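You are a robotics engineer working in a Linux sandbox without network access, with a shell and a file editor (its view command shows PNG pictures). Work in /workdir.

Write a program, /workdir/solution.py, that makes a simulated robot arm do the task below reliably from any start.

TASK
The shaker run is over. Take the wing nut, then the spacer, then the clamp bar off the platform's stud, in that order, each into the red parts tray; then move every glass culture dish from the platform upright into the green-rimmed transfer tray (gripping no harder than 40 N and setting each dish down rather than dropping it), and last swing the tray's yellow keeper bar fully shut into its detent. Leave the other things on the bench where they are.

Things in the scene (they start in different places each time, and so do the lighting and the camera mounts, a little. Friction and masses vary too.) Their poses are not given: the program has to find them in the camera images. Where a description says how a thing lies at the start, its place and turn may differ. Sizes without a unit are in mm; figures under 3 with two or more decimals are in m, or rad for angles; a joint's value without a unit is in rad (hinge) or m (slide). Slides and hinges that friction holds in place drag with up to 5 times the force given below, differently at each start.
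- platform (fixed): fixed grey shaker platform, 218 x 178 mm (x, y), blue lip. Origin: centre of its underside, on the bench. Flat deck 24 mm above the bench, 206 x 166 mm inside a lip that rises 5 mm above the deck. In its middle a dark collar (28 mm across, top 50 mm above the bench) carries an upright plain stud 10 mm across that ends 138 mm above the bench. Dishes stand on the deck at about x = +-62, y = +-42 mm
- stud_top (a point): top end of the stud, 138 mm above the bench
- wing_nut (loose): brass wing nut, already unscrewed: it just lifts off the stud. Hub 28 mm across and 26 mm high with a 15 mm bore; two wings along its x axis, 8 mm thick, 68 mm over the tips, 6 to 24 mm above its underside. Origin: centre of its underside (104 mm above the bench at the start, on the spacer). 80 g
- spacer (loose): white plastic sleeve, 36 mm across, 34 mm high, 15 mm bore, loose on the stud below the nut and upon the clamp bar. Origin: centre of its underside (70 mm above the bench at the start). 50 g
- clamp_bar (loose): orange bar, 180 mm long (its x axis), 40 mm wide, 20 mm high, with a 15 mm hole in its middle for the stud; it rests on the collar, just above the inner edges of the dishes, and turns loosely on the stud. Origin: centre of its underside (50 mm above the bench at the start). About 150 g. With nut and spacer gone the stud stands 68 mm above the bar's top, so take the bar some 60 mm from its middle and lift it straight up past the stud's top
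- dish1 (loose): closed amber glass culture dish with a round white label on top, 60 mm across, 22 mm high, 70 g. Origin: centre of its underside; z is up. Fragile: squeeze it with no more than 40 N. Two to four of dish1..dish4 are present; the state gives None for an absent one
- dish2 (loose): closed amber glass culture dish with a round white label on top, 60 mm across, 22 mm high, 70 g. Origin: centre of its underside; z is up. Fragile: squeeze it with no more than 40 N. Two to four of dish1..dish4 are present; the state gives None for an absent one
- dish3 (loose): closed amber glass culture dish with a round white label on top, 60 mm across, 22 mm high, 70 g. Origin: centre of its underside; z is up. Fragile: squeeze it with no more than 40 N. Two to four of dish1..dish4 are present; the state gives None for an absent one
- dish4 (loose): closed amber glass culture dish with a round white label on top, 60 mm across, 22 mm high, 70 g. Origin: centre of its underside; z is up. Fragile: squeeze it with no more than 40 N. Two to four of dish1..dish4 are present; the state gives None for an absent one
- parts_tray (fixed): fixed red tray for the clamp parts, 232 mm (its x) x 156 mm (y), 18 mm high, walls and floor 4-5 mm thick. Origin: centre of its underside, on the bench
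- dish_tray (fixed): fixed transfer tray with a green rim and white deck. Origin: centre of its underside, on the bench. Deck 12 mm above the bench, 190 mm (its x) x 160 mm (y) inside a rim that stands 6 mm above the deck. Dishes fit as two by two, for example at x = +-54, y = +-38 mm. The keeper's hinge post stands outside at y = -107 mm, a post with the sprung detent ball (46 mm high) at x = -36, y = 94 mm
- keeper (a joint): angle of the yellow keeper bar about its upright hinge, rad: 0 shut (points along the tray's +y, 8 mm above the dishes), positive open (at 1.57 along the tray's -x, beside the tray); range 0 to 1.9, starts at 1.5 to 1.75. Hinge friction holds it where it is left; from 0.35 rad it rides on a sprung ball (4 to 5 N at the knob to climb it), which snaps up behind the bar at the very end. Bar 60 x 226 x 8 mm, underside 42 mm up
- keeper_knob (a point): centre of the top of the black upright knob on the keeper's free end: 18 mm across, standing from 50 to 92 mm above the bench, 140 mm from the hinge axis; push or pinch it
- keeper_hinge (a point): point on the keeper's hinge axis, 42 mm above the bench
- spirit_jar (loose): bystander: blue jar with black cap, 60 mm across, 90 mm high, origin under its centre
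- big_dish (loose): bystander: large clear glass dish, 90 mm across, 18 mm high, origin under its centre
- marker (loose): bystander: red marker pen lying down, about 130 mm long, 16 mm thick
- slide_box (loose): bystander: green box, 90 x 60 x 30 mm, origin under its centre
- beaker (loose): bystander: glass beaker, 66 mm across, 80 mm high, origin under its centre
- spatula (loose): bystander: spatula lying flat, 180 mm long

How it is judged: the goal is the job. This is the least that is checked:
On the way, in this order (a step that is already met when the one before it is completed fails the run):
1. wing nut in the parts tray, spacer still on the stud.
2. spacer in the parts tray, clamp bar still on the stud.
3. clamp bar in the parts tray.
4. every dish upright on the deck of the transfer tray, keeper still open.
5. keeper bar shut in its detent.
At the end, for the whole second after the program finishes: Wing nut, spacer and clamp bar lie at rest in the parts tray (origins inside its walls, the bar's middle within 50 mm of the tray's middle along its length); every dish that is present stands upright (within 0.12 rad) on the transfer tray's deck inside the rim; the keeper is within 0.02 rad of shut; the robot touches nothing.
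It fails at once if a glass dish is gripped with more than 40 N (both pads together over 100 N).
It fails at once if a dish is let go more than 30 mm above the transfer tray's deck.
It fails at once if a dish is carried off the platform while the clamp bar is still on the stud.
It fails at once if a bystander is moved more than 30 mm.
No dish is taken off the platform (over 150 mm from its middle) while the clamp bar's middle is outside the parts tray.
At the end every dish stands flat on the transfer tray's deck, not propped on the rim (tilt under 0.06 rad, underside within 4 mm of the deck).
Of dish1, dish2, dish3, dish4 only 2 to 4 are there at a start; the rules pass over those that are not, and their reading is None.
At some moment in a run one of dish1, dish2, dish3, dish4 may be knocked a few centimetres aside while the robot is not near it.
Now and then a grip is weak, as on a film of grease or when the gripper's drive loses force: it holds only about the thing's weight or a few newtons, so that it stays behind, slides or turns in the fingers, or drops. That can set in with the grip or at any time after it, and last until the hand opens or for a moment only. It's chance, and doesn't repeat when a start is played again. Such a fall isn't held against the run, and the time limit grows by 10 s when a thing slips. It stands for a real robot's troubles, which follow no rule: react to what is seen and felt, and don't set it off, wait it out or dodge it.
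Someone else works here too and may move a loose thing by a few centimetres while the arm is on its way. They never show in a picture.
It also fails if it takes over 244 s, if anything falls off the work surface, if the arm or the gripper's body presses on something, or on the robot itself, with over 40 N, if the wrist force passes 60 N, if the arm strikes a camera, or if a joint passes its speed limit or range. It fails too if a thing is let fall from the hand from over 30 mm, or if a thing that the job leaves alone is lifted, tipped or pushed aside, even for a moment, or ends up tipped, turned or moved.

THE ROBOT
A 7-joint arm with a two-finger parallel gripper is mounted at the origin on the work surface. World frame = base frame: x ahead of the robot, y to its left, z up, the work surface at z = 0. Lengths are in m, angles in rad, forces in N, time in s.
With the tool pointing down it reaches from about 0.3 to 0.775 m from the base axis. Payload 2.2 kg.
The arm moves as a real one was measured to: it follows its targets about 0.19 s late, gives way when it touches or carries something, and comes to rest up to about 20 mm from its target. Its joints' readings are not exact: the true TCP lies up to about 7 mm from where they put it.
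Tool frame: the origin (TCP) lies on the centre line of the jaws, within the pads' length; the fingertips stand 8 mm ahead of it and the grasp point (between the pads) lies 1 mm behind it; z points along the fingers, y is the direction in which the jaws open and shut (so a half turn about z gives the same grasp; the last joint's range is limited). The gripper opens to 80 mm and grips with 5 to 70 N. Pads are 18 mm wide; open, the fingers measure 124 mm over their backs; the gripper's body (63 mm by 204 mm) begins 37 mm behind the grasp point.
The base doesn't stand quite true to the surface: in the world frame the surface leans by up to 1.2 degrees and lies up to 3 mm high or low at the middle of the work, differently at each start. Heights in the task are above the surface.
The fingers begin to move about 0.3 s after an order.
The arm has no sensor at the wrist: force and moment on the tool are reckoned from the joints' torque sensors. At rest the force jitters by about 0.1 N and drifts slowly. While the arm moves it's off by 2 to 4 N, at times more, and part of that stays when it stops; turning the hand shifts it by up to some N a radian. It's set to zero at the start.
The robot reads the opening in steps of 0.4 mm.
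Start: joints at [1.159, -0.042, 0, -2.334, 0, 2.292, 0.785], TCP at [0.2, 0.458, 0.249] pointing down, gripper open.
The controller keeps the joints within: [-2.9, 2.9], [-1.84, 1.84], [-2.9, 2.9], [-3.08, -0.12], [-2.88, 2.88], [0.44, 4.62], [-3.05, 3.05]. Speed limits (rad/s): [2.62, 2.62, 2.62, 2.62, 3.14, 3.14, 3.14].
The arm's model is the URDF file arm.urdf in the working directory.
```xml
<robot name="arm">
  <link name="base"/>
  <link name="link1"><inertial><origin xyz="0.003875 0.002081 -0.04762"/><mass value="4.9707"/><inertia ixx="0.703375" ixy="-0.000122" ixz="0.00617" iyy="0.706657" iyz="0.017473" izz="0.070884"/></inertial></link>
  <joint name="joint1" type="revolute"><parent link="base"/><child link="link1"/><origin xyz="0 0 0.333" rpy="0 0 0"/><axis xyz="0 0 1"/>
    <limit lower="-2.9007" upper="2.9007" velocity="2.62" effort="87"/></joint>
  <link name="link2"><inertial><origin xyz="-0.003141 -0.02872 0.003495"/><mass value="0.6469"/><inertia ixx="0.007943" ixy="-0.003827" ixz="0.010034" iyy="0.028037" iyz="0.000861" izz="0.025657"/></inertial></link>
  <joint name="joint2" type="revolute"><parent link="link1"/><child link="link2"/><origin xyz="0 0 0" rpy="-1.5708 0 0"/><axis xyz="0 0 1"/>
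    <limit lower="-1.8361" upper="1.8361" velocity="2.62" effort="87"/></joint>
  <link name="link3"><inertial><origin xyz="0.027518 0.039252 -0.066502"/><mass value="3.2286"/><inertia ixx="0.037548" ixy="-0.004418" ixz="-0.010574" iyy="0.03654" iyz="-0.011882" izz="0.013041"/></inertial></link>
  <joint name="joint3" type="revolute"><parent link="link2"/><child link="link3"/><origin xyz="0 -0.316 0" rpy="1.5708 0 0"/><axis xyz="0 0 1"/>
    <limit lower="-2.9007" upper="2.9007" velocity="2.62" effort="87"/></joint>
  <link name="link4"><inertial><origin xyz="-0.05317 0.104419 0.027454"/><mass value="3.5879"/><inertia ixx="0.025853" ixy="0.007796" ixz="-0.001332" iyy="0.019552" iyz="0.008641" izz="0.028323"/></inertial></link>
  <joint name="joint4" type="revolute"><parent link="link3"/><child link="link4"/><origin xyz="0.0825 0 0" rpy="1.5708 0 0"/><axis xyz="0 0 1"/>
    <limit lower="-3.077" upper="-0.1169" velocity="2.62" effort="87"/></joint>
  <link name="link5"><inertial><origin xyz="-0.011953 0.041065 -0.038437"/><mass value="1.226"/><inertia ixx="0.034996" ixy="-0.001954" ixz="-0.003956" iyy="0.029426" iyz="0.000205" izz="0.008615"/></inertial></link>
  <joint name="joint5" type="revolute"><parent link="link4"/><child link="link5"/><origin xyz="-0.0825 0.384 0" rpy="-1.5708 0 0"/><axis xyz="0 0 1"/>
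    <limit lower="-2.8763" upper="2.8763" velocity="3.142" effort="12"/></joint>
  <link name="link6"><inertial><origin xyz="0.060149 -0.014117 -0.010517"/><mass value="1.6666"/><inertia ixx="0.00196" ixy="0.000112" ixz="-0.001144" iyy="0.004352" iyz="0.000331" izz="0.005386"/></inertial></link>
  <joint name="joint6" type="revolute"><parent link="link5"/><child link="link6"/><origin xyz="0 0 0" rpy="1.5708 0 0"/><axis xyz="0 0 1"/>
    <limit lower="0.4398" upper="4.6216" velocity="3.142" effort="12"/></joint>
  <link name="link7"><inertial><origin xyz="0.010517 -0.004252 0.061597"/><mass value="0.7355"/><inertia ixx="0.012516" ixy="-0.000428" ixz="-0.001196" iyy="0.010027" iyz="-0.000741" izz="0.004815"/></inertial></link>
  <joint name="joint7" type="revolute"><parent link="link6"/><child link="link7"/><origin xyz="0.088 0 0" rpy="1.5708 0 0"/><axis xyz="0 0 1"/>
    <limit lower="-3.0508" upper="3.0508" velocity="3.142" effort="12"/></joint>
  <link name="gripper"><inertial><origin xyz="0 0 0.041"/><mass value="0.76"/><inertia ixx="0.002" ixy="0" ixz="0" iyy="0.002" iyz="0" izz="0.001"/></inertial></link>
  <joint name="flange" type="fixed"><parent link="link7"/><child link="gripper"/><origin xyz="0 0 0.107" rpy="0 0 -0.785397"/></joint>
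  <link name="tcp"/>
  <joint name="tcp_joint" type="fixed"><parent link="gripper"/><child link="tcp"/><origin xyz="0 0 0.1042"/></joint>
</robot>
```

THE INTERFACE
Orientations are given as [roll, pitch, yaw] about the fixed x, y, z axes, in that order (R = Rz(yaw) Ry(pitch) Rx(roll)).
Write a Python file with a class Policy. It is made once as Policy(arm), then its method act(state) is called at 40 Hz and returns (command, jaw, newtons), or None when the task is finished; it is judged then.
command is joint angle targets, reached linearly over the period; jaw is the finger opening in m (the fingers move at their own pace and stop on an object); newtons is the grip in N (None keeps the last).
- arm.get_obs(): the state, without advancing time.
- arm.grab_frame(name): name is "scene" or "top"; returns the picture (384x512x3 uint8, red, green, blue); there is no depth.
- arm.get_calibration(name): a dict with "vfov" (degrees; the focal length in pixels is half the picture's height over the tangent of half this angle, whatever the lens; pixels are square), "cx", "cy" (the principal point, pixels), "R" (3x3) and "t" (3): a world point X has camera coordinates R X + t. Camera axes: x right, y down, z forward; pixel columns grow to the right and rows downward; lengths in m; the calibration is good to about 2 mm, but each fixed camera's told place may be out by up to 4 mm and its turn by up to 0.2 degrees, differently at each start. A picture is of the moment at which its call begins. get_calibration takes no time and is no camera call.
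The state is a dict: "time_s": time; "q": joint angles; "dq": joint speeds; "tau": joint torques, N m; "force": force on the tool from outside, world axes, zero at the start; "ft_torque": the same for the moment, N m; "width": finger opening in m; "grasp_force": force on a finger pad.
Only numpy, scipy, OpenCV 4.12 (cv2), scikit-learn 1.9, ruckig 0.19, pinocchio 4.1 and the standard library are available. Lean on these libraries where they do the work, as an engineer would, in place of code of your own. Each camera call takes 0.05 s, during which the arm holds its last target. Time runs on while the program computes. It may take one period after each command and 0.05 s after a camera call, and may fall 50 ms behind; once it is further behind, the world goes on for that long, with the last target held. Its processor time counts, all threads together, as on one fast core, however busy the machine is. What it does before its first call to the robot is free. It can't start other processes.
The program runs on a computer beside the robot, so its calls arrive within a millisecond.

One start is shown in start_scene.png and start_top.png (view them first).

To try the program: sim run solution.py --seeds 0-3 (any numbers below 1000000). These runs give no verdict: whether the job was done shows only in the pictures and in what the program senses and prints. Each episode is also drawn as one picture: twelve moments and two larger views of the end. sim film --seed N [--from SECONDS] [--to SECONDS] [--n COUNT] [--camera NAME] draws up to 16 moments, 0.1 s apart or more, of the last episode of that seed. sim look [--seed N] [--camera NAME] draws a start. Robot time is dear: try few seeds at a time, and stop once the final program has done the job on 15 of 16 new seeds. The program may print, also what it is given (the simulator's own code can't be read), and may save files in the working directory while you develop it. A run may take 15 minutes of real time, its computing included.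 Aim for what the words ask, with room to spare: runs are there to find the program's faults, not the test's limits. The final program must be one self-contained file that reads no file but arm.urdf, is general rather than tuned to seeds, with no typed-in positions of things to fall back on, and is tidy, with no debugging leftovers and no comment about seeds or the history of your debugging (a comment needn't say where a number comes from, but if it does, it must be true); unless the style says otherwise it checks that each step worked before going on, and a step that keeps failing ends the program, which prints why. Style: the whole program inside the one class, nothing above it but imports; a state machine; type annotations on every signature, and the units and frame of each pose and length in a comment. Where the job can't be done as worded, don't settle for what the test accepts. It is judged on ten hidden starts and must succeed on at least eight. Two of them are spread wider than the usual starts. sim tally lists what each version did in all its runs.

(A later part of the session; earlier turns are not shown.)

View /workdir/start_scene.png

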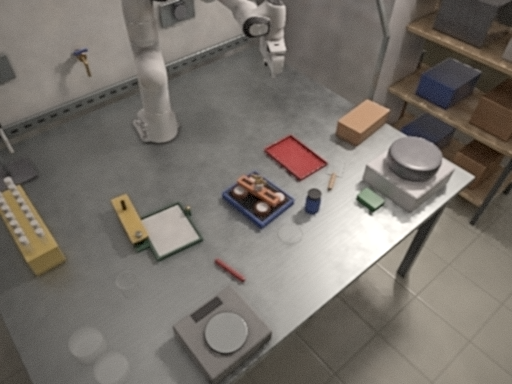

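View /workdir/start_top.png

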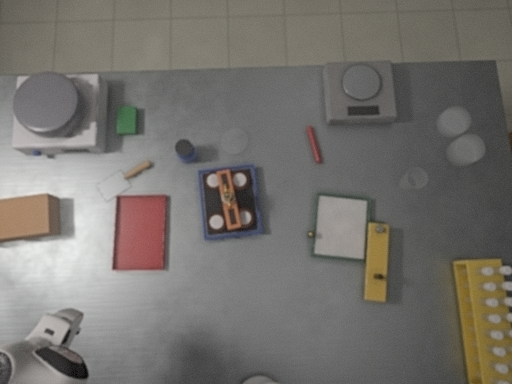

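```bash
cd /workdir; cat > solution.py <<'E'
from collections import Counter, deque
from types import SimpleNamespace as Record
from typing import Any, Generator

import cv2
import numpy as np
import pinocchio as pin
import ruckig
from scipy import ndimage, optimize


class Policy:
    """Unclamp the shaker, move its dishes to the transfer tray and shut the keeper.

    The state machine is in `run`. Each job starts from a fresh picture, which both checks
    the job before it and chooses the next one.

    Lengths are in m, angles in rad, forces in N and times in s throughout. Frames:
      bench  x, y of the world as the top camera sees them; z is the height above the bench.
      arm    the world as the joint readings give it. It differs from the bench frame by a
             few mm, and the difference is measured by touch.
      own    a thing's or fixture's own axes, as the task describes them.
    A "pose" is a thing's (x, y, yaw) in the bench frame. A "hand" is (x, y, z, yaw) of the grasp
    point with the fingers down and the jaws opening across yaw, in the bench frame unless the
    arm frame is named. A "shape" is a union of boxes (half x, half y, corner radius), own frame.
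    """

    Steps = Generator[tuple[np.ndarray, float, float], None, Any]

    # Servo model, fitted to logged free motion of this arm (SI units; joints, then flange axes).
    PERIOD = 0.025
    LAG_TICKS = 4
    JOINT_STIFFNESS = np.diag([46.0, 27, 27, 18, 19, 21, 10])
    JOINT_DAMPING = np.diag([5.3, 5.5, 4.5, 4.1, 1.5, 1.6, 1.0])
    FLANGE_STIFFNESS = np.diag([350.0] * 3 + [17.0] * 3)
    FLANGE_DAMPING = np.diag([31.0] * 3 + [2.3] * 3)
    JOINT_FRICTION = np.array([0.72, 0.9, 0.7, 0.56, 0.64, 0.68, 0.34])

    # Hand, m from the grasp point: fingertips below it, body above it; widest opening.
    TIP, PALM, OPEN = 0.009, 0.037, 0.08
    # Heights in the bench frame, m.
    TRAVEL, STUD_TOP, PLATFORM_DECK, PARTS_FLOOR, TRAY_DECK = 0.17, 0.138, 0.024, 0.0045, 0.012
    # Keeper: hinge in the transfer tray's frame; knob and bar's middle from the hinge, m.
    HINGE, KNOB_ARM, KEEPER_MIDDLE = np.array([0.0, -0.107]), 0.14, 0.096

    # Loose things: shape, height, gripped width, grasp height above the underside and
    # underside's height on the stud, m; grip, N.
    KINDS = {
        "nut": Record(shape=[(0.034, 0.004, 0), (0.014, 0.014, 0.014)], height=0.026,
                      width=0.028, grasp=0.016, seat=0.104, grip=35.0),
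        "spacer": Record(shape=[(0.018, 0.018, 0.018)], height=0.034,
                         width=0.036, grasp=0.018, seat=0.070, grip=35.0),
        "bar": Record(shape=[(0.09, 0.02, 0)], height=0.020,
                      width=0.040, grasp=0.012, seat=0.050, grip=70.0),
        "dish": Record(shape=[(0.03, 0.03, 0.03)], height=0.022,
                       width=0.060, grasp=0.017, seat=None, grip=28.0),
    }
    PARTS = ("nut", "spacer", "bar")
    # Preferred places (x, y), m, in the frame of the tray that takes the thing.
    SLOTS = {
        "nut": [(-0.06, -0.036), (0.06, -0.036), (-0.06, 0.036), (0.06, 0.036)],
        "spacer": [(-0.06, -0.036), (0.06, -0.036), (-0.06, 0.036), (0.06, 0.036)],
        "bar": [(0.0, -0.026), (0.0, 0.026)],
        "dish": [(0.05, 0.039), (-0.05, 0.039), (0.05, -0.033), (-0.05, -0.033)],
    }
    # Grid of all maps: x and y in the bench frame, m.
    CELL = 0.0025
    GRID = np.stack(np.meshgrid(np.arange(0.14, 0.86, CELL), np.arange(-0.62, 0.62, CELL),
                                indexing="ij"), axis=-1)

    MAX_TRIES = 6
    TIME_LIMIT = 244.0

    def __init__(self, arm: Any) -> None:
        self.arm = arm
        self.model = pin.buildModelFromUrdf("arm.urdf")
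        self.data = self.model.createData()
        self.tcp, self.flange = self.model.getFrameId("tcp"), self.model.getFrameId("gripper")
        self.steps = self.run()
        self.state: dict[str, Any] = {}
        self.cameras: dict[str, dict[str, Any]] = {}

        self.reference = np.zeros(4)  # hand, arm frame
        self.trail: deque[np.ndarray] = deque(maxlen=self.LAG_TICKS + 1)  # its joint angles
        self.bias = np.zeros(7)  # integral term, rad
        self.jaw, self.newtons = self.OPEN, 20.0

        # Arm frame minus bench frame: for x, y and z a constant (m) and two slopes.
        self.skew = np.zeros(9)
        self.skew_cov = np.diag([0.005, 0.006, 0.006] * 2 + [0.005, 0.015, 0.015]) ** 2
        self.stud_measured = False

        self.platform = self.parts_tray = self.dish_tray = np.zeros(3)  # poses
        self.keeper_angle = 0.0
        self.jar: np.ndarray | None = None  # pose
        self.things: list[Record] = []  # kind, pose, base (underside's height), level, on_stud
        self.dish_count = 0
        self.stage = 0  # how many of PARTS have been taken off the stud
        self.first_view: dict[str, np.ndarray] = {}
        self.view: dict[str, np.ndarray] = {}
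        self.side_view = np.zeros(0)

        self.job = "survey"
        self.target: Record | None = None
        self.held: Record | None = None  # kind, width, along (its middle from the grasp), rise
        self.tries: Counter[str] = Counter()

    def act(self, state: dict[str, Any]) -> tuple[np.ndarray, float, float] | None:
        self.state = state
        return next(self.steps, None)

    # ------------------------------------------------------------------ state machine

    def run(self) -> Steps:
        """Each state returns the name of the next; one that fails raises RuntimeError."""
        states = {"survey": self.survey, "level": self.level, "look": self.look,
                  "measure_stud": self.measure_stud, "fetch": self.fetch,
                  "deliver": self.deliver, "swing": self.swing}
        self.cameras = {name: self.arm.get_calibration(name) for name in ("top", "scene")}
        self.trail.append(self.state["q"].copy())
        self.rebase(self.measured())
        name = "survey"
        while name != "done":
            try:
                name = yield from states[name]()
            except RuntimeError as trouble:
                self.tries[self.job] += 1
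                self.say(f"{self.job}: {trouble}")
                if self.tries[self.job] >= self.MAX_TRIES:
                    self.say(f"giving up, {self.job} failed {self.MAX_TRIES} times: {trouble}")
                    return
                name = name if name in ("survey", "level") else "look"
        self.say(f"done: {self.dish_count} dishes moved, keeper at {self.keeper_angle:.3f} rad")

    def survey(self) -> Steps:
        """Find the fixtures."""
        yield from self.hold(0.1)
        self.take_pictures()
        self.first_view = self.view
        self.find_fixtures()
        self.find_things()
        return "level"

    def level(self) -> Steps:
        """Touch the floors of both trays to learn the bench's height and lean."""
        self.job = "levelling"
        for tray, floor in ((self.parts_tray, self.PARTS_FLOOR), (self.dish_tray, self.TRAY_DECK)):
            touched = yield from self.feel(tray[:2], tray[2], floor + 0.018, floor - 0.02)
            self.learn(np.r_[tray[:2], floor + self.TIP], touched, np.array([0, 0, 1.0]))
        return "look"

    def look(self) -> Steps:
        """Stand clear, see where everything is and choose the next job."""
        yield from self.stand_clear()
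        self.take_pictures()
        self.find_things()
        if self.held:
            return "deliver"
        for index, kind in enumerate(self.PARTS):
            if index > 0 and not self.stud_measured:
                self.job = "measuring the stud"
                return "measure_stud"
            self.stage = max(self.stage, index)
            part = next(iter(self.all_of(kind)), None)
            if part is None:
                self.job = kind
                raise RuntimeError("not to be seen")
            if not self.is_home(part):
                return self.begin(kind, "fetch", part)
        self.stage = len(self.PARTS)

        dishes = self.all_of("dish")
        waiting = [dish for dish in dishes if not self.is_home(dish)]
        self.dish_count = min(4, max(self.dish_count, len(dishes), 2))
        if waiting and self.keeper_angle < 1.35:
            return self.begin("opening the keeper", "swing")
        if waiting:
            return self.begin(f"dish {len(dishes) - len(waiting) + 1}", "fetch",
                              self.choose_dish(waiting))
        if len(dishes) < self.dish_count and self.keeper_angle > 1.35:
            self.job = "counting the dishes"
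            raise RuntimeError(f"only {len(dishes)} of {self.dish_count} to be seen")
        if self.keeper_angle > 0.015:
            return self.begin("shutting the keeper", "swing")
        return "done"

    def begin(self, job: str, state: str, target: Record | None = None) -> str:
        """Start a job, unless it has already run several times without the wanted result."""
        self.job, self.target = job, target
        self.tries[f"begun {job}"] += 1
        if self.tries[f"begun {job}"] > self.MAX_TRIES + 2:
            raise RuntimeError("the pictures keep showing it undone")
        return state

    def measure_stud(self) -> Steps:
        """Pinch the bare stud from two sides and touch its top: this ties camera to arm."""
        pinch = np.r_[self.platform[:2], self.STUD_TOP - 0.011]
        yaw = self.measured()[3]
        self.jaw = 0.05
        yield from self.travel(np.r_[pinch, yaw])
        yield from self.lower(np.r_[pinch, yaw])
        for turn in (0.0, np.pi / 2):
            yield from self.move(self.nearest_turn(self.to_arm(np.r_[pinch, yaw + turn])))
            yield from self.settle()
            width = yield from self.grip(40.0)
            touched = self.measured()
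            yield from self.release(0.04)
            if not 0.006 < width < 0.014:
                raise RuntimeError(f"pinched {width * 1000:.0f} mm, which is not the stud")
            self.learn(pinch, touched, np.array([-np.sin(touched[3]), np.cos(touched[3]), 0]))
        top = self.STUD_TOP
        touched = yield from self.feel(pinch[:2], self.reference[3], top + 0.014, top - 0.015)
        self.learn(np.r_[pinch[:2], top + self.TIP], touched, np.array([0, 0, 1.0]))
        self.stud_measured = True
        self.stage = 1
        return self.begin("spacer", "fetch", self.seated("spacer", 0.0))

    def fetch(self) -> Steps:
        """Grip the target and lift it clear."""
        thing, kind = self.target, self.KINDS[self.target.kind]
        if not thing.level:
            yield from self.feel_top(thing)
        hand, opening, _ = self.plan_grasp(thing)
        self.jaw = opening
        yield from self.travel(hand)
        if not thing.on_stud and not self.tries[self.job] and self.has_moved(thing):
            raise RuntimeError("it has moved since the last picture")
        yield from self.lower(hand, slack=0.005 if thing.on_stud else 0.008)

        # Away from the stud a dish could be between the fingers, so the grip stays gentle.
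        width = yield from self.grip(kind.grip if thing.on_stud else min(kind.grip, 35.0))
        fits = abs(width - kind.width) < 0.0035
        if not (fits or (thing.kind != "dish" and not thing.on_stud and width > 0.015)):
            yield from self.release(opening)
            raise RuntimeError(f"gripped {width * 1000:.0f} mm instead of {kind.width * 1000:.0f}")
        grasped = self.to_bench(self.measured())
        self.held = Record(kind=thing.kind, width=width, rise=grasped[2] - thing.base,
                           along=self.to_own(np.r_[hand[:2], grasped[3]], thing.pose[:2])[0])
        self.things = [other for other in self.things if other is not thing]
        if thing.on_stud:
            yield from self.rise(self.STUD_TOP + 0.014 + self.held.rise, speed=0.09)
        return "deliver"

    def deliver(self) -> Steps:
        """Carry the held thing to its tray and let go once it stands on the floor."""
        hand, _ = self.plan_place(self.held)
        yield from self.travel(hand)
        near = self.to_arm(hand + [0, 0, 0.03, 0])
        floor = self.to_arm(hand - [0, 0, 0.004, 0])
        # A bar that has sagged in the fingers lands end first and is then pressed level.
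        force = 14.0 if self.held.kind == "bar" else 7.0
        if not (yield from self.move(self.nearest_turn(near), speed=0.15, force=force + 4)):
            yield from self.move(self.nearest_turn(floor), speed=0.035, force=force)
        gap = self.to_bench(self.measured())[2] - hand[2]
        if gap > (0.016 if self.held.kind == "dish" else 0.026):
            raise RuntimeError(f"met something {gap * 1000:.0f} mm above the tray's floor")
        opening = min(self.held.width + 0.014, self.OPEN)
        self.held = None
        yield from self.release(opening)
        return "look"

    def swing(self) -> Steps:
        """Pinch the knob and lead it round the hinge, to the stop or wide open."""
        start = self.keeper_angle
        end = -0.1 if self.job == "shutting the keeper" else 1.65
        middle = self.to_arm(self.knob_hand((start + end) / 2))
        half_turns = np.round((self.neutral_yaw(middle) - middle[3]) / np.pi)
        flip = np.array([0, 0, 0, half_turns * np.pi])
        self.jaw = 0.06
        yield from self.travel(self.knob_hand(start) + flip, keep_yaw=True)
        yield from self.lower(self.knob_hand(start))
        width = yield from self.grip(40.0)
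        if abs(width - 0.018) > 0.005:
            yield from self.release(0.06)
            raise RuntimeError(f"pinched {width * 1000:.0f} mm, which is not the knob")

        yield from self.move(self.to_arm(self.knob_hand(start) + flip))
        near = end + 0.3 * np.sign(start - end) if abs(start - end) > 0.3 else start
        angles = np.r_[self.profile([start], [near], [0.6], [2.0]),
                       self.profile([near], [end], [0.25], [2.0]), np.full((20, 1), end)]
        arc = [self.to_arm(self.knob_hand(angle) + flip) for angle in angles[:, 0]]
        bias = self.bias.copy()
        yield from self.follow(arc, force=30.0)
        self.bias = bias
        self.rebase(self.measured())
        yield from self.hold(0.2, soft=True)
        yield from self.release(0.05)
        return "look"

    def say(self, text: str) -> None:
        print(f"[{self.state['time_s']:5.1f} s] {text}")

    # ------------------------------------------------------------------ skills

    def stand_clear(self) -> Steps:
        """Draw the hand back towards the base, out of the top camera's view of the work."""
        bearings = np.linspace(-0.9, 1.1, 21)
        spots = 0.3 * np.c_[np.cos(bearings), np.sin(bearings)]
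        knob = self.knob_hand(self.keeper_angle)
        sights = np.array([p[:2] for p in (self.platform, self.parts_tray, self.dish_tray, knob)])
        room = np.linalg.norm(spots[:, None] - sights, axis=2).min(axis=1)
        way = np.linalg.norm(spots - self.reference[:2], axis=1)
        best = np.argmax(np.minimum(room, 0.25) - 0.1 * way)
        if self.tries[self.job] > 1 and way[best] < 0.02:
            best = np.argmax(np.minimum(way, 0.35) + room)  # try another view
        yield from self.travel(np.r_[spots[best], self.TRAVEL, bearings[best]], precise=False)

    def travel(self, hand: np.ndarray, keep_yaw: bool = False, precise: bool = True) -> Steps:
        """Go up, then across to above `hand`; a load is carried as low as the way allows."""
        goal = self.to_arm(hand) if keep_yaw else self.nearest_turn(self.to_arm(hand))
        height = self.TRAVEL
        if self.held:
            way = np.linspace(self.to_bench(self.reference), self.to_bench(goal), 40)
            relief = self.relief()
            for height in (0.115, 0.14, self.TRAVEL, self.TRAVEL + 0.015):
                room = self.clearance(relief, way, height - 0.01, self.held.width, self.held)
                if room.min() > 0.015:
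                    break
        yield from self.rise(height)
        goal[:3] = self.to_arm(np.r_[hand[:2], height, 0])[:3]
        if (yield from self.move(goal, speed=0.3 if self.held else 0.35)):
            raise RuntimeError("bumped into something on the way")
        yield from self.settle() if precise else self.hold(0.2)

    def rise(self, height: float, speed: float = 0.2) -> Steps:
        """Go straight up to `height` (bench frame), if the hand is lower."""
        here = self.to_bench(self.reference)
        if here[2] < height - 0.002:
            goal = self.to_arm(np.r_[here[:2], height, here[3]])
            if (yield from self.move(goal, speed=speed)):
                if self.held:
                    self.held = None
                    yield from self.release(self.OPEN)
                raise RuntimeError("caught on something while lifting")

    def lower(self, hand: np.ndarray, slack: float = 0.005) -> Steps:
        """Go down onto `hand`; a touch more than `slack` above it is a failure."""
        goal = self.nearest_turn(self.to_arm(hand))
        near = goal + [0, 0, 0.035, 0]
        touched = False
        if self.reference[2] > near[2] + 0.02:
            touched = yield from self.move(near, speed=0.16, force=12.0)
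        if not touched:
            touched = yield from self.move(goal, speed=0.05, force=8.0)
        if not touched:
            yield from self.settle()
        gap = self.measured()[2] - goal[2]
        if gap > slack:
            raise RuntimeError(f"the fingers met something {gap * 1000:.0f} mm too high")

    def feel(self, xy: np.ndarray, yaw: float, high: float, low: float) -> Steps:
        """Touch a surface between heights `high` and `low` at `xy` (bench frame) with shut
        fingers, and return the hand in the arm frame."""
        above = np.r_[xy, high + self.TIP, yaw]
        yield from self.rise(self.TRAVEL)
        self.jaw, self.newtons = 0.0, 20.0
        yield from self.travel(above)
        above = self.nearest_turn(self.to_arm(above))
        if (yield from self.move(above, speed=0.16, force=12.0)):
            raise RuntimeError("the fingers met something too high")
        if not (yield from self.move(above - [0, 0, high - low, 0], speed=0.02, force=6.0)):
            raise RuntimeError("felt nothing where a surface should be")
        return self.measured()

    def feel_top(self, thing: Record) -> Steps:
        """Measure the height of a thing that leans on something, and correct its pose."""
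        height = self.KINDS[thing.kind].height
        top = thing.base + height
        relief = self.relief(without=thing)
        hands = np.array([np.r_[thing.pose[:2], 0, yaw] for yaw in np.arange(12) * np.pi / 12])
        yaw = hands[np.argmax(self.clearance(relief, hands, top, 0.0)), 3]
        touched = yield from self.feel(thing.pose[:2], yaw, top + 0.025, height - 0.005)
        felt = self.to_bench(touched)[2] - self.TIP
        thing.pose[:2] = self.along_ray(thing.pose[:2], top, felt)
        thing.base, thing.level = felt - height, True
        yield from self.rise(self.TRAVEL)

    def grip(self, newtons: float) -> Steps:
        """Shut the fingers, letting the arm centre on what they meet; return the opening."""
        self.jaw, self.newtons = 0.0, newtons
        yield from self.fingers_at_rest()
        yield from self.hold(0.2, soft=True)
        self.rebase(self.measured())
        return self.state["width"]

    def release(self, opening: float) -> Steps:
        self.jaw = opening
        yield from self.fingers_at_rest()
        self.rebase(self.measured())

    def fingers_at_rest(self) -> Steps:
        yield from self.hold(0.4, soft=True)
        widths: deque[float] = deque(maxlen=5)
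        for _ in range(60):
            widths.append(self.state["width"])
            if len(widths) == 5 and np.ptp(widths) < 0.0006:
                return
            yield self.command(soft=True)

    # ------------------------------------------------------------------ motion

    def profile(self, start: Any, goal: Any, speed: list[float], accel: list[float]) -> np.ndarray:
        """Jerk-limited straight move from rest to rest, one row per control period."""
        request = ruckig.InputParameter(len(start))
        request.current_position, request.target_position = list(start), list(goal)
        request.max_velocity, request.max_acceleration = speed, accel
        request.max_jerk = [8 * a for a in accel]
        request.synchronization = ruckig.Synchronization.Phase
        path = ruckig.Trajectory(len(start))
        ruckig.Ruckig(len(start)).calculate(request, path)
        times = np.arange(1, path.duration / self.PERIOD + 1.001) * self.PERIOD
        return np.array([path.at_time(min(t, path.duration))[0] for t in times])

    def move(self, goal: np.ndarray, speed: float = 0.2, force: float = 25.0) -> Steps:
        """Move straight to a hand in the arm frame; True if `force` stopped it first."""
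        path = self.profile(self.reference, goal, [speed] * 3 + [1.3], [1.0] * 3 + [4.0])
        return (yield from self.follow(path, force))

    def follow(self, path: Any, force: float) -> Steps:
        """Follow hands in the arm frame; True if the force changed by `force` and stopped it.

        The force reading wanders, so it is compared with its value at the start; where the
        path goes straight down only the upward force counts.
        """
        zero, bias = self.state["force"].copy(), self.bias.copy()
        way = path[-1][:3] - self.reference[:3]
        down = -way[2] > 3 * np.linalg.norm(way[:2])
        for hand in path:
            self.reference = np.array(hand)
            yield self.command()
            if self.held and self.state["width"] < min(self.held.width - 0.012, 0.012 + self.held.width / 2):
                self.held = None
                yield from self.brake()
                self.jaw = self.OPEN
                raise RuntimeError("it slipped out of the fingers")
            change = self.state["force"] - zero
            if np.linalg.norm(change) > max(force, 25.0) or (down and change[2] > force):
                self.bias = bias
                self.rebase(self.measured())
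                yield from self.hold(0.1, soft=True)
                return True
        return False

    def brake(self) -> Steps:
        """Bring the reference smoothly to rest."""
        step = self.hand_at(self.trail[-1]) - self.hand_at(self.trail[-2])
        for share in np.linspace(1, 0, 10):
            self.reference = self.reference + share * step
            yield self.command()

    def settle(self) -> Steps:
        """Wait, briefly, until the arm has caught up with the reference."""
        for _ in range(30):
            yield self.command()
            error = np.linalg.norm((self.measured() - self.reference)[:3])
            if error < 0.0012 and np.abs(self.state["dq"]).max() < 0.04:
                return

    def hold(self, seconds: float, soft: bool = False) -> Steps:
        for _ in range(round(seconds / self.PERIOD)):
            yield self.command(soft)

    def rebase(self, hand: np.ndarray) -> None:
        """Put the reference at rest on a hand in the arm frame."""
        self.reference = hand.copy()
        self.trail.extend([self.joints_for(hand)] * self.trail.maxlen)

    def command(self, soft: bool = False) -> tuple[np.ndarray, float, float]:
        """One period's order. Feed-forward and feedback make up for the servo's lag and
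        friction; `soft` leaves them out so that the arm gives way."""
        q = self.joints_for(self.reference)
        self.trail.append(q)
        if soft:
            return q + self.bias, self.jaw, self.newtons
        speed = (q - self.trail[-2]) / self.PERIOD
        accel = (q - 2 * self.trail[-2] + self.trail[-3]) / self.PERIOD ** 2
        error = self.trail[0] - self.state["q"]
        self.bias = np.clip(self.bias + 2.5 * self.PERIOD * np.clip(error, -0.01, 0.01), -0.1, 0.1)
        jac = pin.computeFrameJacobian(self.model, self.data, q, self.flange, pin.LOCAL_WORLD_ALIGNED)
        stiffness = self.JOINT_STIFFNESS + jac.T @ self.FLANGE_STIFFNESS @ jac
        torque = ((self.JOINT_DAMPING + jac.T @ self.FLANGE_DAMPING @ jac) @ speed
                  + pin.crba(self.model, self.data, q) @ accel
                  + 0.8 * self.JOINT_FRICTION * np.tanh((speed + 6 * error) / 0.012))
        order = q + self.bias + 0.6 * error + np.linalg.solve(stiffness, torque)
        limits = self.model.lowerPositionLimit + 0.03, self.model.upperPositionLimit - 0.03
        return np.clip(order, *limits), self.jaw, self.newtons

    def joints_for(self, hand: np.ndarray) -> np.ndarray:
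        """Inverse kinematics for a hand in the arm frame, with joint 3 kept at zero."""
        position, rotation = hand[:3] - [0, 0, 0.001], pin.rpy.rpyToMatrix(np.pi, 0, hand[3])
        q, free = self.trail[-1].copy(), [0, 1, 3, 4, 5, 6]
        q[2] = 0.0
        for _ in range(3):
            jac = pin.computeFrameJacobian(self.model, self.data, q, self.tcp, pin.LOCAL_WORLD_ALIGNED)
            tool = pin.updateFramePlacement(self.model, self.data, self.tcp)
            error = np.r_[position - tool.translation, pin.log3(rotation @ tool.rotation.T)]
            q[free] += np.linalg.solve(jac[:, free], error)
        return q

    def hand_at(self, q: np.ndarray) -> np.ndarray:
        """The hand in the arm frame; its yaw is unwrapped to follow the last joint."""
        pin.forwardKinematics(self.model, self.data, q)
        tool = pin.updateFramePlacement(self.model, self.data, self.tcp)
        rough = q[0] + np.pi / 4 - q[6]
        yaw = np.arctan2(tool.rotation[1, 0], tool.rotation[0, 0])
        return np.r_[tool.translation + [0, 0, 0.001], rough + self.wrap(yaw - rough, 2 * np.pi)]

    def measured(self) -> np.ndarray:
        return self.hand_at(self.state["q"])

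    def neutral_yaw(self, hand: np.ndarray) -> float:
        """The yaw that puts the last joint in the middle of its range."""
        return np.arctan2(hand[1], hand[0]) + np.pi / 4

    def nearest_turn(self, hand: np.ndarray) -> np.ndarray:
        """The same grasp, turned by half turns to be near the present yaw and within range."""
        yaws = hand[3] + np.pi * np.arange(-4, 5)
        yaws = yaws[np.abs(yaws - self.neutral_yaw(hand)) < 2.75]
        return np.r_[hand[:3], yaws[np.argmin(np.abs(yaws - self.reference[3]))]]

    # ------------------------------------------------------------------ frames

    @staticmethod
    def wrap(angle: Any, period: float) -> Any:
        return (angle + period / 2) % period - period / 2

    @staticmethod
    def from_own(pose: np.ndarray, xy: Any) -> np.ndarray:
        """Points (..., 2) from the own frame of `pose` to the bench frame."""
        c, s = np.cos(pose[2]), np.sin(pose[2])
        return np.asarray(xy) @ np.array([[c, s], [-s, c]]) + pose[:2]

    @staticmethod
    def to_own(pose: np.ndarray, xy: Any) -> np.ndarray:
        """Points (..., 2) from the bench frame to the own frame of `pose`."""
        c, s = np.cos(pose[2]), np.sin(pose[2])
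        return (xy - pose[:2]) @ np.array([[c, -s], [s, c]])

    @staticmethod
    def distance(shape: list[tuple], xy: np.ndarray) -> np.ndarray:
        """Signed distance of points (..., 2), own frame, from a shape's outline."""
        each = []
        for half_x, half_y, radius in shape:
            dx, dy = np.abs(xy[..., 0]) - half_x + radius, np.abs(xy[..., 1]) - half_y + radius
            each.append(np.hypot(np.maximum(dx, 0), np.maximum(dy, 0))
                        + np.minimum(np.maximum(dx, dy), 0) - radius)
        return np.min(each, axis=0)

    def skew_terms(self, point: np.ndarray) -> np.ndarray:
        """3 x 9 matrix that gives arm minus bench frame at a point from `self.skew`."""
        terms = np.kron(np.eye(3), [1.0, point[0] - 0.5, point[1]])
        terms[0, 7] = terms[1, 8] = -point[2]  # what stands on a leaning bench leans with it
        return terms

    def to_arm(self, hand: np.ndarray) -> np.ndarray:
        return hand + np.r_[self.skew_terms(hand) @ self.skew, 0]

    def to_bench(self, hand: np.ndarray) -> np.ndarray:
        return hand - np.r_[self.skew_terms(hand) @ self.skew, 0]

    def learn(self, point: np.ndarray, touched: np.ndarray, direction: np.ndarray) -> None:
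        """Kalman update: along `direction`, `point` (bench frame) is at `touched` (arm frame)."""
        row = direction @ self.skew_terms(point)
        gain = self.skew_cov @ row / (row @ self.skew_cov @ row + 0.0006 ** 2)
        self.skew += gain * (direction @ (touched[:3] - point) - row @ self.skew)
        self.skew_cov -= np.outer(gain, row @ self.skew_cov)

    def keeper_pose(self, angle: float, reach: float) -> np.ndarray:
        """Pose of the point `reach` from the hinge on the keeper, yaw along the keeper."""
        yaw = self.dish_tray[2] + np.pi / 2 + angle
        hinge = self.from_own(self.dish_tray, self.HINGE)
        return np.r_[hinge + reach * np.array([np.cos(yaw), np.sin(yaw)]), yaw]

    def knob_hand(self, angle: float) -> np.ndarray:
        """The hand on the knob, with its pads facing along the swing."""
        return np.insert(self.keeper_pose(angle, self.KNOB_ARM), 2, 0.074)

    # ------------------------------------------------------------------ planning

    def all_of(self, kind: str) -> list[Record]:
        return [thing for thing in self.things if thing.kind == kind]

    def is_home(self, thing: Record) -> bool:
        """Whether a thing lies well inside the tray that it belongs in."""
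        if thing.kind == "dish":
            x, y = np.abs(self.to_own(self.dish_tray, thing.pose[:2]))
            return x < 0.062 and y < 0.047 and thing.level
        if thing.kind == "bar":
            ends = self.from_own(thing.pose, [(x, y) for x in (-0.09, 0.09) for y in (-0.02, 0.02)])
            return bool(np.all(np.abs(self.to_own(self.parts_tray, ends)) < (0.114, 0.076)))
        return bool(np.all(np.abs(self.to_own(self.parts_tray, thing.pose[:2])) < (0.104, 0.066)))

    def choose_dish(self, waiting: list[Record]) -> Record:
        """The dish that is easiest to grip, or first one that blocks the tray's free places."""
        load = Record(kind="dish", width=0.06, along=0.0, rise=self.KINDS["dish"].grasp)
        slots = self.from_own(self.dish_tray, self.SLOTS["dish"])
        on_tray = [dish for dish in self.all_of("dish")
                   if np.linalg.norm(dish.pose[:2] - self.dish_tray[:2]) < 0.11]
        astray = [dish for dish in on_tray if not self.is_home(dish)]
        if on_tray and not astray and self.plan_place(load)[1] < 0.005:
            return max(on_tray, key=lambda d: np.linalg.norm(slots - d.pose[:2], axis=1).min())
        return max(astray or waiting, key=lambda dish: self.plan_grasp(dish)[2])

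    def relief(self, without: Record | None = None, loose: bool = True) -> np.ndarray:
        """Height above the bench of the fixtures and, if `loose`, of the things, on GRID."""
        heights = np.zeros(self.GRID.shape[:2], np.float32)

        def paint(pose: np.ndarray, shape: list[tuple], top: float, hollow: bool = False) -> None:
            near = np.abs(self.GRID - pose[:2]) < np.hypot(*shape[0][:2]) + self.CELL
            box = np.ix_(near[:, 0, 0], near[0, :, 1])
            inside = self.distance(shape, self.to_own(pose, self.GRID[box])) < 0
            heights[box] = np.where(inside & (hollow | (heights[box] < top)), top, heights[box])

        for pose, outer, wall, inner, floor in (
                (self.platform, (0.109, 0.089, 0), 0.029, (0.103, 0.083, 0), self.PLATFORM_DECK),
                (self.parts_tray, (0.116, 0.078, 0), 0.018, (0.111, 0.073, 0), self.PARTS_FLOOR),
                (self.dish_tray, (0.102, 0.087, 0), 0.018, (0.095, 0.08, 0), self.TRAY_DECK)):
            paint(pose, [outer], wall)
            paint(pose, [inner], floor, hollow=True)
        paint(self.platform, [(0.014,) * 3], 0.05)
        paint(self.platform, [(0.006,) * 3], self.STUD_TOP)
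        paint(np.r_[self.from_own(self.dish_tray, (-0.036, 0.094)), 0], [(0.01,) * 3], 0.046)
        paint(self.keeper_pose(self.keeper_angle, self.KEEPER_MIDDLE), [(0.113, 0.03, 0)], 0.05)
        paint(self.keeper_pose(self.keeper_angle, 0.0), [(0.012,) * 3], 0.06)
        paint(self.keeper_pose(self.keeper_angle, self.KNOB_ARM), [(0.01,) * 3], 0.092)
        if self.jar is not None:
            paint(self.jar, [(0.042,) * 3], 0.092)  # with a margin, as it must not be touched
        for thing in self.things if loose else ():
            if thing is not without:
                kind = self.KINDS[thing.kind]
                paint(thing.pose, kind.shape, thing.base + kind.height)
        return heights

    def clearance(self, relief: np.ndarray, hands: np.ndarray, z: float, opening: float,
                  load: Record | None = None) -> np.ndarray:
        """Sideways room, m, that each of `hands` has at height `z`; negative for a collision."""
        def patch(x: tuple[float, float], y: tuple[float, float]) -> np.ndarray:
            axes = [np.linspace(a, b, int(abs(b - a) / 0.009) + 2) for a, b in (x, y)]
            return np.stack(np.meshgrid(*axes), axis=-1).reshape(-1, 2)

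        # Each solid: points in the hand's own frame, and the height that passes beneath it.
        finger = patch((-0.01, 0.01), (opening / 2, opening / 2 + 0.022))
        solids = [(np.r_[finger, -finger], z - self.TIP - 0.001),
                  (patch((-0.0315, 0.0315), (-0.102, 0.102)), z + self.PALM - 0.006)]
        if load:
            half_x, half_y, radius = self.KINDS[load.kind].shape[0]
            turns = np.linspace(0, 2 * np.pi, 24, endpoint=False)
            ring = max(half_y, load.width / 2) * np.c_[np.cos(turns), np.sin(turns)]
            body = np.r_[ring, ring / 2] if radius else np.r_[ring, patch((-half_x, half_x), (-half_y, half_y))]
            solids.append((body + [load.along, 0], z - load.rise + 0.002))
        room = np.full(len(hands), np.inf)
        turn = np.exp(1j * hands[:, 3:])
        for points, height in solids:
            free = (relief <= height).astype(np.uint8)
            outside, inside = (cv2.distanceTransform(m, cv2.DIST_L2, 5) for m in (free, 1 - free))
            field = np.where(free, outside - 0.5, 0.5 - inside) * self.CELL
            spots = (hands[:, :2] - self.GRID[0, 0]) @ [[1], [1j]] + turn * (points @ [1, 1j])
            cells = [spots.real / self.CELL, spots.imag / self.CELL]
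            room = np.minimum(room, ndimage.map_coordinates(field, cells, order=1, mode="nearest").min(axis=1))
        return room

    def plan_grasp(self, thing: Record) -> tuple[np.ndarray, float, float]:
        """The hand and opening with the most room round a thing, and their score (m)."""
        kind = self.KINDS[thing.kind]
        # Choices as (shift along the pads, turn from the thing's yaw, penalty).
        if thing.kind == "bar":
            shifts = (-0.048, 0.048) if thing.on_stud else (0.0, -0.025, 0.025, -0.05, 0.05)
            choices = [(shift, 0.0, 0.08 * abs(shift)) for shift in shifts]
        else:
            turns = np.linspace(-0.5, 0.5, 11) if thing.kind == "nut" else np.arange(36) * np.pi / 36
            shifts = (0.0,) if thing.on_stud else (0.0, -0.004, 0.004)
            choices = [(shift, turn, abs(shift) * 1.2 + 0.008 * abs(turn) * (thing.kind == "nut"))
                       for shift in shifts for turn in turns]
        shift, turn, penalty = np.array(choices).T
        yaw = thing.pose[2] + turn
        hands = np.c_[thing.pose[0] + shift * np.cos(yaw), thing.pose[1] + shift * np.sin(yaw), 0 * yaw, yaw]
        penalty += 0.0005 * np.abs(self.wrap(yaw - self.reference[3], np.pi))
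        penalty += np.maximum(np.hypot(hands[:, 0], hands[:, 1]) - 0.72, 0)
        relief = self.relief(without=thing)
        best = (hands[0], self.OPEN, -np.inf)
        for lift in (0.0,) if thing.on_stud else (0.0, 0.005, kind.height - kind.grasp + 0.003):
            for spare in (0.036, 0.02, 0.012):
                z, opening = thing.base + kind.grasp + lift, min(kind.width + spare, self.OPEN)
                room = np.minimum(self.clearance(relief, hands, z, opening), (opening - kind.width) / 2 + 0.003)
                score = room - penalty - 0.8 * lift
                index = np.argmax(score)
                if score[index] > best[2]:
                    best = (hands[index] + [0, 0, z, 0], opening, score[index])
        return best

    def plan_place(self, load: Record) -> tuple[np.ndarray, float]:
        """The hand that sets a load down in its tray near a preferred place, and its room (m)."""
        if load.kind == "dish":
            tray, floor, span = self.dish_tray, self.TRAY_DECK, (0.057, 0.042)
            turns = np.pi / 2 + np.array([0, -0.4, 0.4, -0.8, 0.8, np.pi / 2])
        else:
            tray, floor = self.parts_tray, self.PARTS_FLOOR
            span = (0.006, 0.045) if load.kind == "bar" else (0.081, 0.045)
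            turns = np.array([0.0] if load.kind == "bar" else [0.0, np.pi / 2])
        axes = [np.arange(-half, half + 0.001, 0.003) for half in span]
        x, y, turn = (a.ravel() for a in np.meshgrid(*axes, turns))
        slots = np.array(self.SLOTS[load.kind])
        relief = self.relief()
        if load.kind in ("nut", "spacer"):
            # The small parts share one long side of the tray and leave the other to the bar.
            there = [self.to_own(tray, t.pose[:2])[1] for t in self.things
                     if t.kind in self.PARTS and self.is_home(t)]
            slots = slots[slots[:, 1] * np.sign(sum(there)) >= 0]
        stray = np.linalg.norm(np.c_[x, y][:, None] - slots, axis=2).min(axis=1)
        keep = (stray < 0.016) | ((np.round(x / 0.003) % 2 == 0) & (np.round(y / 0.003) % 2 == 0))
        x, y, turn, stray = x[keep], y[keep], turn[keep], stray[keep]

        # Of a yaw and its half turn, the one that the hand will take decides where the load is.
        yaw_of = {t: self.nearest_turn(np.r_[tray[:2], 0, tray[2] + t])[3] for t in turns}
        yaw = np.array([yaw_of[t] for t in turn])
        xy = self.from_own(tray, np.c_[x, y]) - load.along * np.c_[np.cos(yaw), np.sin(yaw)]
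        hands = np.c_[xy, np.full(len(xy), floor + load.rise), yaw]
        room = self.clearance(relief, hands, floor + load.rise, load.width + 0.014, load)
        score = (np.minimum(room, 0.009) - 0.15 * stray - 0.002 * np.abs(turn - turns[0])
                 - np.maximum(np.linalg.norm(xy, axis=1) - 0.74, 0))
        best = np.argmax(score)
        return hands[best], room[best]

    # ------------------------------------------------------------------ vision

    def sample(self, image: np.ndarray, xy: np.ndarray, z: float, camera: str = "top") -> np.ndarray:
        """Values of a one-channel image at points (..., 2) at height `z`, bench frame."""
        cal = self.cameras[camera]
        points = xy @ cal["R"][:, :2].T + (z * cal["R"][:, 2] + cal["t"])
        scale = image.shape[0] / 2 / np.tan(np.radians(cal["vfov"]) / 2) / points[..., 2]
        pixels = [points[..., 1] * scale + cal["cy"], points[..., 0] * scale + cal["cx"]]
        return ndimage.map_coordinates(image, pixels, order=1, mode="nearest")

    def along_ray(self, xy: np.ndarray, z: float, new_z: float) -> np.ndarray:
        """Where a point that the top camera saw, taken to be at height `z`, is at `new_z`."""
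        eye = -self.cameras["top"]["R"].T @ self.cameras["top"]["t"]
        return eye[:2] + (xy - eye[:2]) * (eye[2] - new_z) / (eye[2] - z)

    def grab(self, camera: str, count: int) -> np.ndarray:
        return np.mean([self.arm.grab_frame(camera) for _ in range(count)], axis=0, dtype=np.float32)

    def take_pictures(self) -> None:
        """Turn the top view into colour maps, with the bench's colour taken as grey."""
        channels = cv2.split(self.grab("top", 3))
        self.side_view = self.grab("scene", 1).mean(axis=2)
        r, g, b = (c / np.median(self.sample(c, self.GRID[20:-40:4, ::4], 0.0)) for c in channels)
        grey = (r + g + b) / 3
        colours = {"red": (r - g - 2 * np.abs(g - b)) / 0.4, "orange": np.minimum(r - g, 2.5 * (g - b)) / 0.6,
                   "brass": (g - b - 0.6 * np.abs(r - g)) / 0.15, "yellow": (g - b) / 0.5,
                   "blue": (b - r) / 0.3}
        self.view = {name: np.clip(colour, 0, 1) for name, colour in colours.items()}
        self.view["light"] = np.log(grey + 0.15)
        self.view["white"] = np.log(np.minimum(g, b) + 0.15)
        self.view["dark"] = -np.minimum(grey, 0.7) - 0.3 * self.view["blue"]

    def stencil(self, shape: list[tuple], xy: np.ndarray, bands: tuple[float, float]) -> np.ndarray:
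        """Weights that take the mean just inside an outline minus the mean just outside it."""
        distance = self.distance(shape, xy)
        inside, outside = (distance < 0) & (distance > -bands[0]), (distance >= 0) & (distance < bands[1])
        return inside / inside.sum() - outside / outside.sum()

    def search(self, image: np.ndarray, shape: list[tuple], z: float, bands: tuple[float, float],
               turns: int, count: int, allowed: np.ndarray | bool = True) -> list[np.ndarray]:
        """Poses of the `count` best rough matches of an outline at height `z`."""
        flat = self.sample(image, self.GRID, z)
        cells = int((np.hypot(*shape[0][:2]) + bands[1]) / self.CELL)
        window = np.moveaxis(np.mgrid[-cells:cells + 1, -cells:cells + 1], 0, -1) * self.CELL
        yaws = np.arange(turns) * np.pi / turns
        scores = np.array([
            cv2.filter2D(flat, -1, self.stencil(shape, self.to_own(np.r_[0, 0, yaw], window), bands))
            for yaw in yaws])
        best = np.where(allowed, scores.max(axis=0), -np.inf)
        peaks = np.argwhere((best == ndimage.maximum_filter(best, 13)) & (best > 0))
        peaks = sorted(map(tuple, peaks), key=lambda cell: -best[cell])[:count]
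        return [np.r_[self.GRID[cell], yaws[scores[:, cell[0], cell[1]].argmax()]] for cell in peaks]

    def fit(self, image: np.ndarray, shape: list[tuple], z: float, bands: tuple[float, float],
            pose: np.ndarray, refine: bool = True) -> tuple[np.ndarray, float]:
        """Refine a pose. Its quality is the contrast along the weaker half of the outline."""
        cells = int((max(shape[0][:2]) + bands[1]) / 0.002) + 1
        points = (np.moveaxis(np.mgrid[-cells:cells, -cells:cells], 0, -1) + 0.5) * 0.002
        weights = self.stencil(shape, points, bands)
        points, weights = points[weights != 0], weights[weights != 0]
        if refine:
            simplex = np.r_[[pose], pose + np.diag([0.003, 0.003, 0.05])]
            pose = optimize.minimize(lambda p: -weights @ self.sample(image, self.from_own(p, points), z),
                                     pose, method="Nelder-Mead",
                                     options={"initial_simplex": simplex, "xatol": 5e-4, "fatol": 1e-4}).x
        values = self.sample(image, self.from_own(pose, points), z)
        half = np.max(shape, axis=0)
        sector = np.round(np.arctan2(points[:, 1] / half[1], points[:, 0] / half[0]) * 4 / np.pi) % 8
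        contrasts = [values[(sector == s) & (weights > 0)].mean() - values[(sector == s) & (weights < 0)].mean()
                     for s in range(8)]
        return pose, float(np.sort(contrasts)[:4].mean())

    def best_fit(self, image: np.ndarray, shape: list[tuple], z: float, bands: tuple[float, float],
                 poses: list[np.ndarray]) -> tuple[np.ndarray, float]:
        return max((self.fit(image, shape, z, bands, pose) for pose in poses),
                   key=lambda found: found[1], default=(np.zeros(3), -np.inf))

    def find_fixtures(self) -> None:
        """Poses of the platform and the trays. Outlines are the sizes that show in the picture."""
        view, mat, deck = self.view, [(0.095, 0.075, 0)], [(0.092, 0.077, 0)]
        rough = self.search(-view["blue"], mat, 0.024, (0.016, 0.016), 24, 2)
        self.platform, platform_quality = self.best_fit(view["dark"], mat, 0.024, (0.005, 0.005), [
            self.fit(-view["blue"], mat, 0.024, (0.014, 0.014), pose)[0] for pose in rough])

        red = (view["red"], [(0.117, 0.079, 0)], 0.009, (0.012, 0.012))
        self.parts_tray, parts_quality = self.best_fit(*red, self.search(*red, 12, 1))

        # The transfer tray's rim is faint, so the tray is sought beside either end of the keeper.
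        yellow = (view["yellow"], [(0.113, 0.03, 0)], 0.048, (0.02, 0.02))
        keeper, keeper_quality = self.best_fit(*yellow, self.search(*yellow, 18, 3))
        white = (view["light"], deck, 0.013, (0.006, 0.006))
        guesses = []
        for yaw in (keeper[2], keeper[2] + np.pi):
            hinge = self.from_own(np.r_[keeper[:2], yaw], (-self.KEEPER_MIDDLE, 0))
            for tray_yaw in yaw - np.pi / 2 - np.arange(1.3, 1.95, 0.04):
                guesses.append(np.r_[self.from_own(np.r_[hinge, tray_yaw], -self.HINGE), tray_yaw])
        guesses.sort(key=lambda pose: -self.fit(*white, pose, refine=False)[1])
        self.dish_tray, deck_quality = self.best_fit(*white, guesses[:2])
        self.dish_tray[2] = self.wrap(self.dish_tray[2], 2 * np.pi)

        self.qualities = (platform_quality, parts_quality, keeper_quality, deck_quality)
        for name, quality in (("platform", platform_quality), ("parts tray", parts_quality),
                              ("keeper", keeper_quality), ("transfer tray", deck_quality)):
            if quality < 0.05:
                raise RuntimeError(f"the {name} is not to be seen")

    def find_keeper(self) -> None:
        yellow = (self.view["yellow"], [(0.113, 0.03, 0)], 0.048, (0.008, 0.008))
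        line = np.c_[np.linspace(-0.06, 0.1, 17), np.zeros(17)]
        poses = [self.keeper_pose(angle, self.KEEPER_MIDDLE) for angle in np.arange(0, 1.95, 0.02)]
        cover = np.array([self.sample(yellow[0], self.from_own(pose, line), 0.048).mean() for pose in poses])
        pose, _ = self.fit(*yellow, poses[np.argmax(ndimage.uniform_filter1d(cover, 21, mode="nearest"))])
        self.keeper_angle = self.wrap(pose[2] - self.dish_tray[2] - np.pi / 2, 2 * np.pi)

    def find_jar(self) -> None:
        """The jar, the one tall bystander that can be told by colour: a black cap on blue."""
        cap = (-self.view["light"], [(0.025,) * 3], 0.09, (0.012, 0.008))
        blue = ndimage.uniform_filter(self.sample(self.view["blue"], self.GRID, 0.04), 25)
        off_platform = self.distance([(0.109, 0.089, 0)], self.to_own(self.platform, self.GRID)) > 0.025
        rough = self.search(*cap, 1, 1, off_platform & (blue > np.median(blue) + 0.08))
        self.jar = rough[0] if rough else None

    def seated(self, kind: str, yaw: float) -> Record:
        """A part in its place on the stud."""
        for thing in self.all_of(kind):
            if thing.on_stud:
                return thing
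        return Record(kind=kind, pose=np.r_[self.platform[:2], yaw], base=self.KINDS[kind].seat,
                      level=True, on_stud=True)

    def lying(self, kind: str, pose: np.ndarray, z: float) -> Record:
        """A thing off the stud whose top was fitted at height `z`, put on what is beneath it."""
        shape, height = self.KINDS[kind].shape, self.KINDS[kind].height
        relief = self.relief()
        relief[relief > 0.08] = 0.05
        beneath = np.zeros(1)
        for _ in range(2):
            base = np.median(beneath)
            placed = np.r_[self.along_ray(pose[:2], z, base + height), pose[2]]
            beneath = relief[self.distance(shape, self.to_own(placed, self.GRID)) < -0.003]
        level = kind in ("nut", "spacer") or np.ptp(beneath) < 0.007
        base = np.median(beneath) if level else beneath.max()
        return Record(kind=kind, pose=np.r_[self.along_ray(pose[:2], z, base + height), pose[2]],
                      base=float(base), level=level, on_stud=False)

    def find_things(self) -> None:
        self.find_keeper()
        self.find_jar()
        self.things = []
        self.find_dishes()
        for kind in reversed(self.PARTS):
            if not (self.held and self.held.kind == kind):
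                self.find_part(kind)

    def find_dishes(self) -> None:
        label = (self.view["white"], [(0.0225,) * 3], 0.04, (0.006, 0.006))
        found = sorted((self.fit(*label, pose) for pose in self.search(*label, 1, 8)), key=lambda f: -f[1])
        self.dq = [round(f[1], 2) for f in found]
        for pose, quality in found[:4]:
            if quality > 0.3:
                self.things.append(self.lying("dish", pose, 0.04))

    def find_part(self, name: str) -> None:
        kind = self.KINDS[name]
        image = self.view[{"nut": "brass", "spacer": "white", "bar": "orange"}[name]]
        bands, turns = (0.01, 0.008), {"nut": 12, "spacer": 1, "bar": 24}[name]
        top = kind.seat + kind.height - 0.003
        if self.PARTS.index(name) >= self.stage:
            tries = [self.fit(image, kind.shape, top, bands, np.r_[self.platform[:2], yaw], refine=False)
                     for yaw in np.arange(2 * turns) * np.pi / 2 / turns]
            pose, quality = self.fit(image, kind.shape, top, bands, max(tries, key=lambda f: f[1])[0])
            self.sq = getattr(self, 'sq', {}); self.sq[name] = round(quality, 2)
            on = quality > (0.08 if name == "bar" else 0.2) and np.linalg.norm(pose[:2] - self.platform[:2]) < 0.008
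            if on or self.PARTS.index(name) > self.stage + 0:
                self.things.append(self.seated(name, pose[2]))
                return
        inside = self.distance([(0.116, 0.078, 0)], self.to_own(self.parts_tray, self.GRID)) < 0
        pose, quality = self.best_fit(image, kind.shape, 0.03, bands, self.search(image, kind.shape, 0.03, bands, turns, 2, inside))
        self.sq[name + "_t"] = round(quality, 2)
        if quality > 0.08:
            self.things.append(self.lying(name, pose, 0.03))

    def has_moved(self, thing: Record) -> bool:
        """Whether the scene camera, which sees under the hand, shows the thing shifted."""
        z = thing.base + self.KINDS[thing.kind].height
        window = thing.pose[:2] + np.moveaxis(np.mgrid[-40:41, -40:41], 0, -1) * 0.002
        before = self.sample(self.side_view, window[24:-24, 24:-24], z, "scene")
        now = self.sample(self.grab("scene", 1).mean(axis=2), window, z, "scene")
        match = cv2.matchTemplate(now, before, cv2.TM_CCOEFF_NORMED)
        self.mv = (match[24, 24], match.max())
        return match[23:26, 23:26].max() < max(0.5, match.max() - 0.08)
E
cat > off.py <<'E'
from solution import Policy
from vu import *
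import time
np.set_printoptions(precision=3,suppress=True,linewidth=220)
class Arm:
    def __init__(s,d): s.d=d;s.i=0
    def grab_frame(s,c): s.i+=1; return s.d[c][s.i%len(s.d[c])]
def mk(d):
    P=Policy(Arm(d));P.cameras={c:d[c+'_cal'] for c in('top','scene')};return P
if __name__=='__main__':
  for i in range(24):
    P=mk(load(i));t=time.time();P.take_pictures();P.first_view=P.view;P.find_fixtures();t1=time.time();P.find_things();t2=time.time()
    print(i,P.platform,P.parts_tray,P.dish_tray,np.array(P.qualities),'%.2f'%P.keeper_angle,P.jar,P.sq,P.dq[:6],[t.kind[0] for t in P.things],'%.2f %.2f'%(t1-t,t2-t1))
E
OMP_NUM_THREADS=1 python off.py
```

```text
0 [0.508 0.245 3.059] [0.658 0.027 0.068] [ 0.64  -0.208 -0.008] [0.179 0.671 0.573 0.331] 1.53 [0.14  0.512 0.   ] {'bar': 0.19, 'spacer': 0.17, 'nut': 0.42} [0.75, 0.47, 0.41, 0.12, 0.09, 0.09] ['d', 'd', 'd', 'b', 's', 'n'] 0.67 0.21
1 [0.516 0.056 2.94 ] [ 0.533  0.397 -0.033] [ 0.564 -0.274 -0.146] [0.221 0.625 0.579 0.383] 1.70 [0.768 0.205 0.   ] {'bar': 0.23, 'spacer': 0.07, 'nut': 0.49} [0.68, 0.5, 0.44, 0.35, 0.19, 0.02] ['d', 'd', 'd', 'd', 'b', 's', 'n'] 0.60 0.22
2 [0.487 0.292 3.058] [ 0.521 -0.079  3.009] [ 0.571 -0.33  -0.121] [0.183 0.721 0.505 0.422] 1.67 [0.783 0.172 0.   ] {'bar': 0.18, 'spacer': 0.18, 'nut': 0.44} [0.6, 0.37, 0.35, 0.1, 0.09, 0.07] ['d', 'd', 'd', 'b', 's', 'n'] 0.63 0.20
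3 [ 0.587 -0.082  2.874] [ 0.534  0.166 -0.1  ] [ 0.559 -0.301 -0.121] [0.224 0.755 0.518 0.374] 1.64 [0.723 0.18  0.   ] {'bar': 0.17, 'spacer': 0.07, 'nut': 0.43} [0.57, 0.27, 0.14, 0.07, 0.07, 0.03] ['d', 'b', 's', 'n'] 0.64 0.17
4 [0.469 0.272 2.73 ] [ 0.561  0.024 -0.103] [ 0.588 -0.2   -0.119] [0.063 0.721 0.595 0.321] 1.70 [0.725 0.132 0.   ] {'bar': 0.11, 'spacer': -0.0, 'nut': 0.53} [0.61, 0.49, 0.31, 0.22, 0.04, 0.04] ['d', 'd', 'd', 'b', 's', 'n'] 0.66 0.23
5 [0.523 0.081 0.396] [0.485 0.336 0.133] [ 0.591 -0.215 -0.205] [0.231 0.767 0.603 0.418] 1.68 [0.14  0.502 0.   ] {'bar': 0.23, 'spacer': 0.09, 'nut': 0.44} [0.67, 0.34, 0.2, 0.16, 0.11, 0.03] ['d', 'd', 'b', 's', 'n'] 0.62 0.19
6 [0.521 0.239 3.066] [ 0.681 -0.072 -0.048] [ 0.437 -0.233 -0.241] [0.093 0.679 0.542 0.314] 1.75 [0.788 0.222 0.   ] {'bar': 0.1, 'spacer': 0.08, 'nut': 0.37} [0.41, 0.37, 0.28, 0.1, 0.06, 0.05] ['d', 'd', 'b', 's', 'n'] 0.63 0.18
7 [0.625 0.083 2.814] [0.594 0.321 0.098] [ 0.553 -0.32  -0.173] [0.2   0.628 0.568 0.477] 1.62 [0.77 0.17 0.  ] {'bar': 0.2, 'spacer': 0.21, 'nut': 0.49} [0.79, 0.64, 0.41, 0.19, 0.18, 0.06] ['d', 'd', 'd', 'b', 's', 'n'] 0.58 0.20
8 [0.604 0.117 0.278] [0.59  0.343 0.124] [ 0.558 -0.153 -0.248] [0.229 0.736 0.519 0.355] 1.71 [0.14  0.492 0.   ] {'bar': 0.24, 'spacer': 0.11, 'nut': 0.47} [0.76, 0.46, 0.33, 0.19, 0.14, 0.09] ['d', 'd', 'd', 'b', 's', 'n'] 0.60 0.22
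9 [0.48  0.221 2.831] [ 0.545 -0.022 -0.042] [ 0.462 -0.278 -0.208] [0.097 0.732 0.582 0.349] 1.56 [0.778 0.14  0.   ] {'bar': 0.15, 'spacer': 0.07, 'nut': 0.41} [0.79, 0.67, 0.28, 0.27, 0.17, 0.1] ['d', 'd', 'b', 's', 'n'] 0.58 0.18
10 [0.483 0.247 0.065] [0.602 0.02  0.096] [ 0.578 -0.252 -0.076] [0.112 0.687 0.564 0.342] 1.69 [0.773 0.16  0.   ] {'bar': 0.21, 'spacer': 0.08, 'nut': 0.58} [0.6, 0.26, 0.11, 0.08, 0.07, 0.02] ['d', 'b', 's', 'n'] 0.58 0.16
Traceback (most recent call last):
  File "/workdir/off.py", line 12, in <module>
    P=mk(load(i));t=time.time();P.take_pictures();P.first_view=P.view;P.find_fixtures();t1=time.time();P.find_things();t2=time.time()
                                                                      ~~~~~~~~~~~~~~~^^
  File "/workdir/solution.py", line 828, in find_fixtures
    raise RuntimeError(f"the {name} is not to be seen")
RuntimeError: the platform is not to be seen
```

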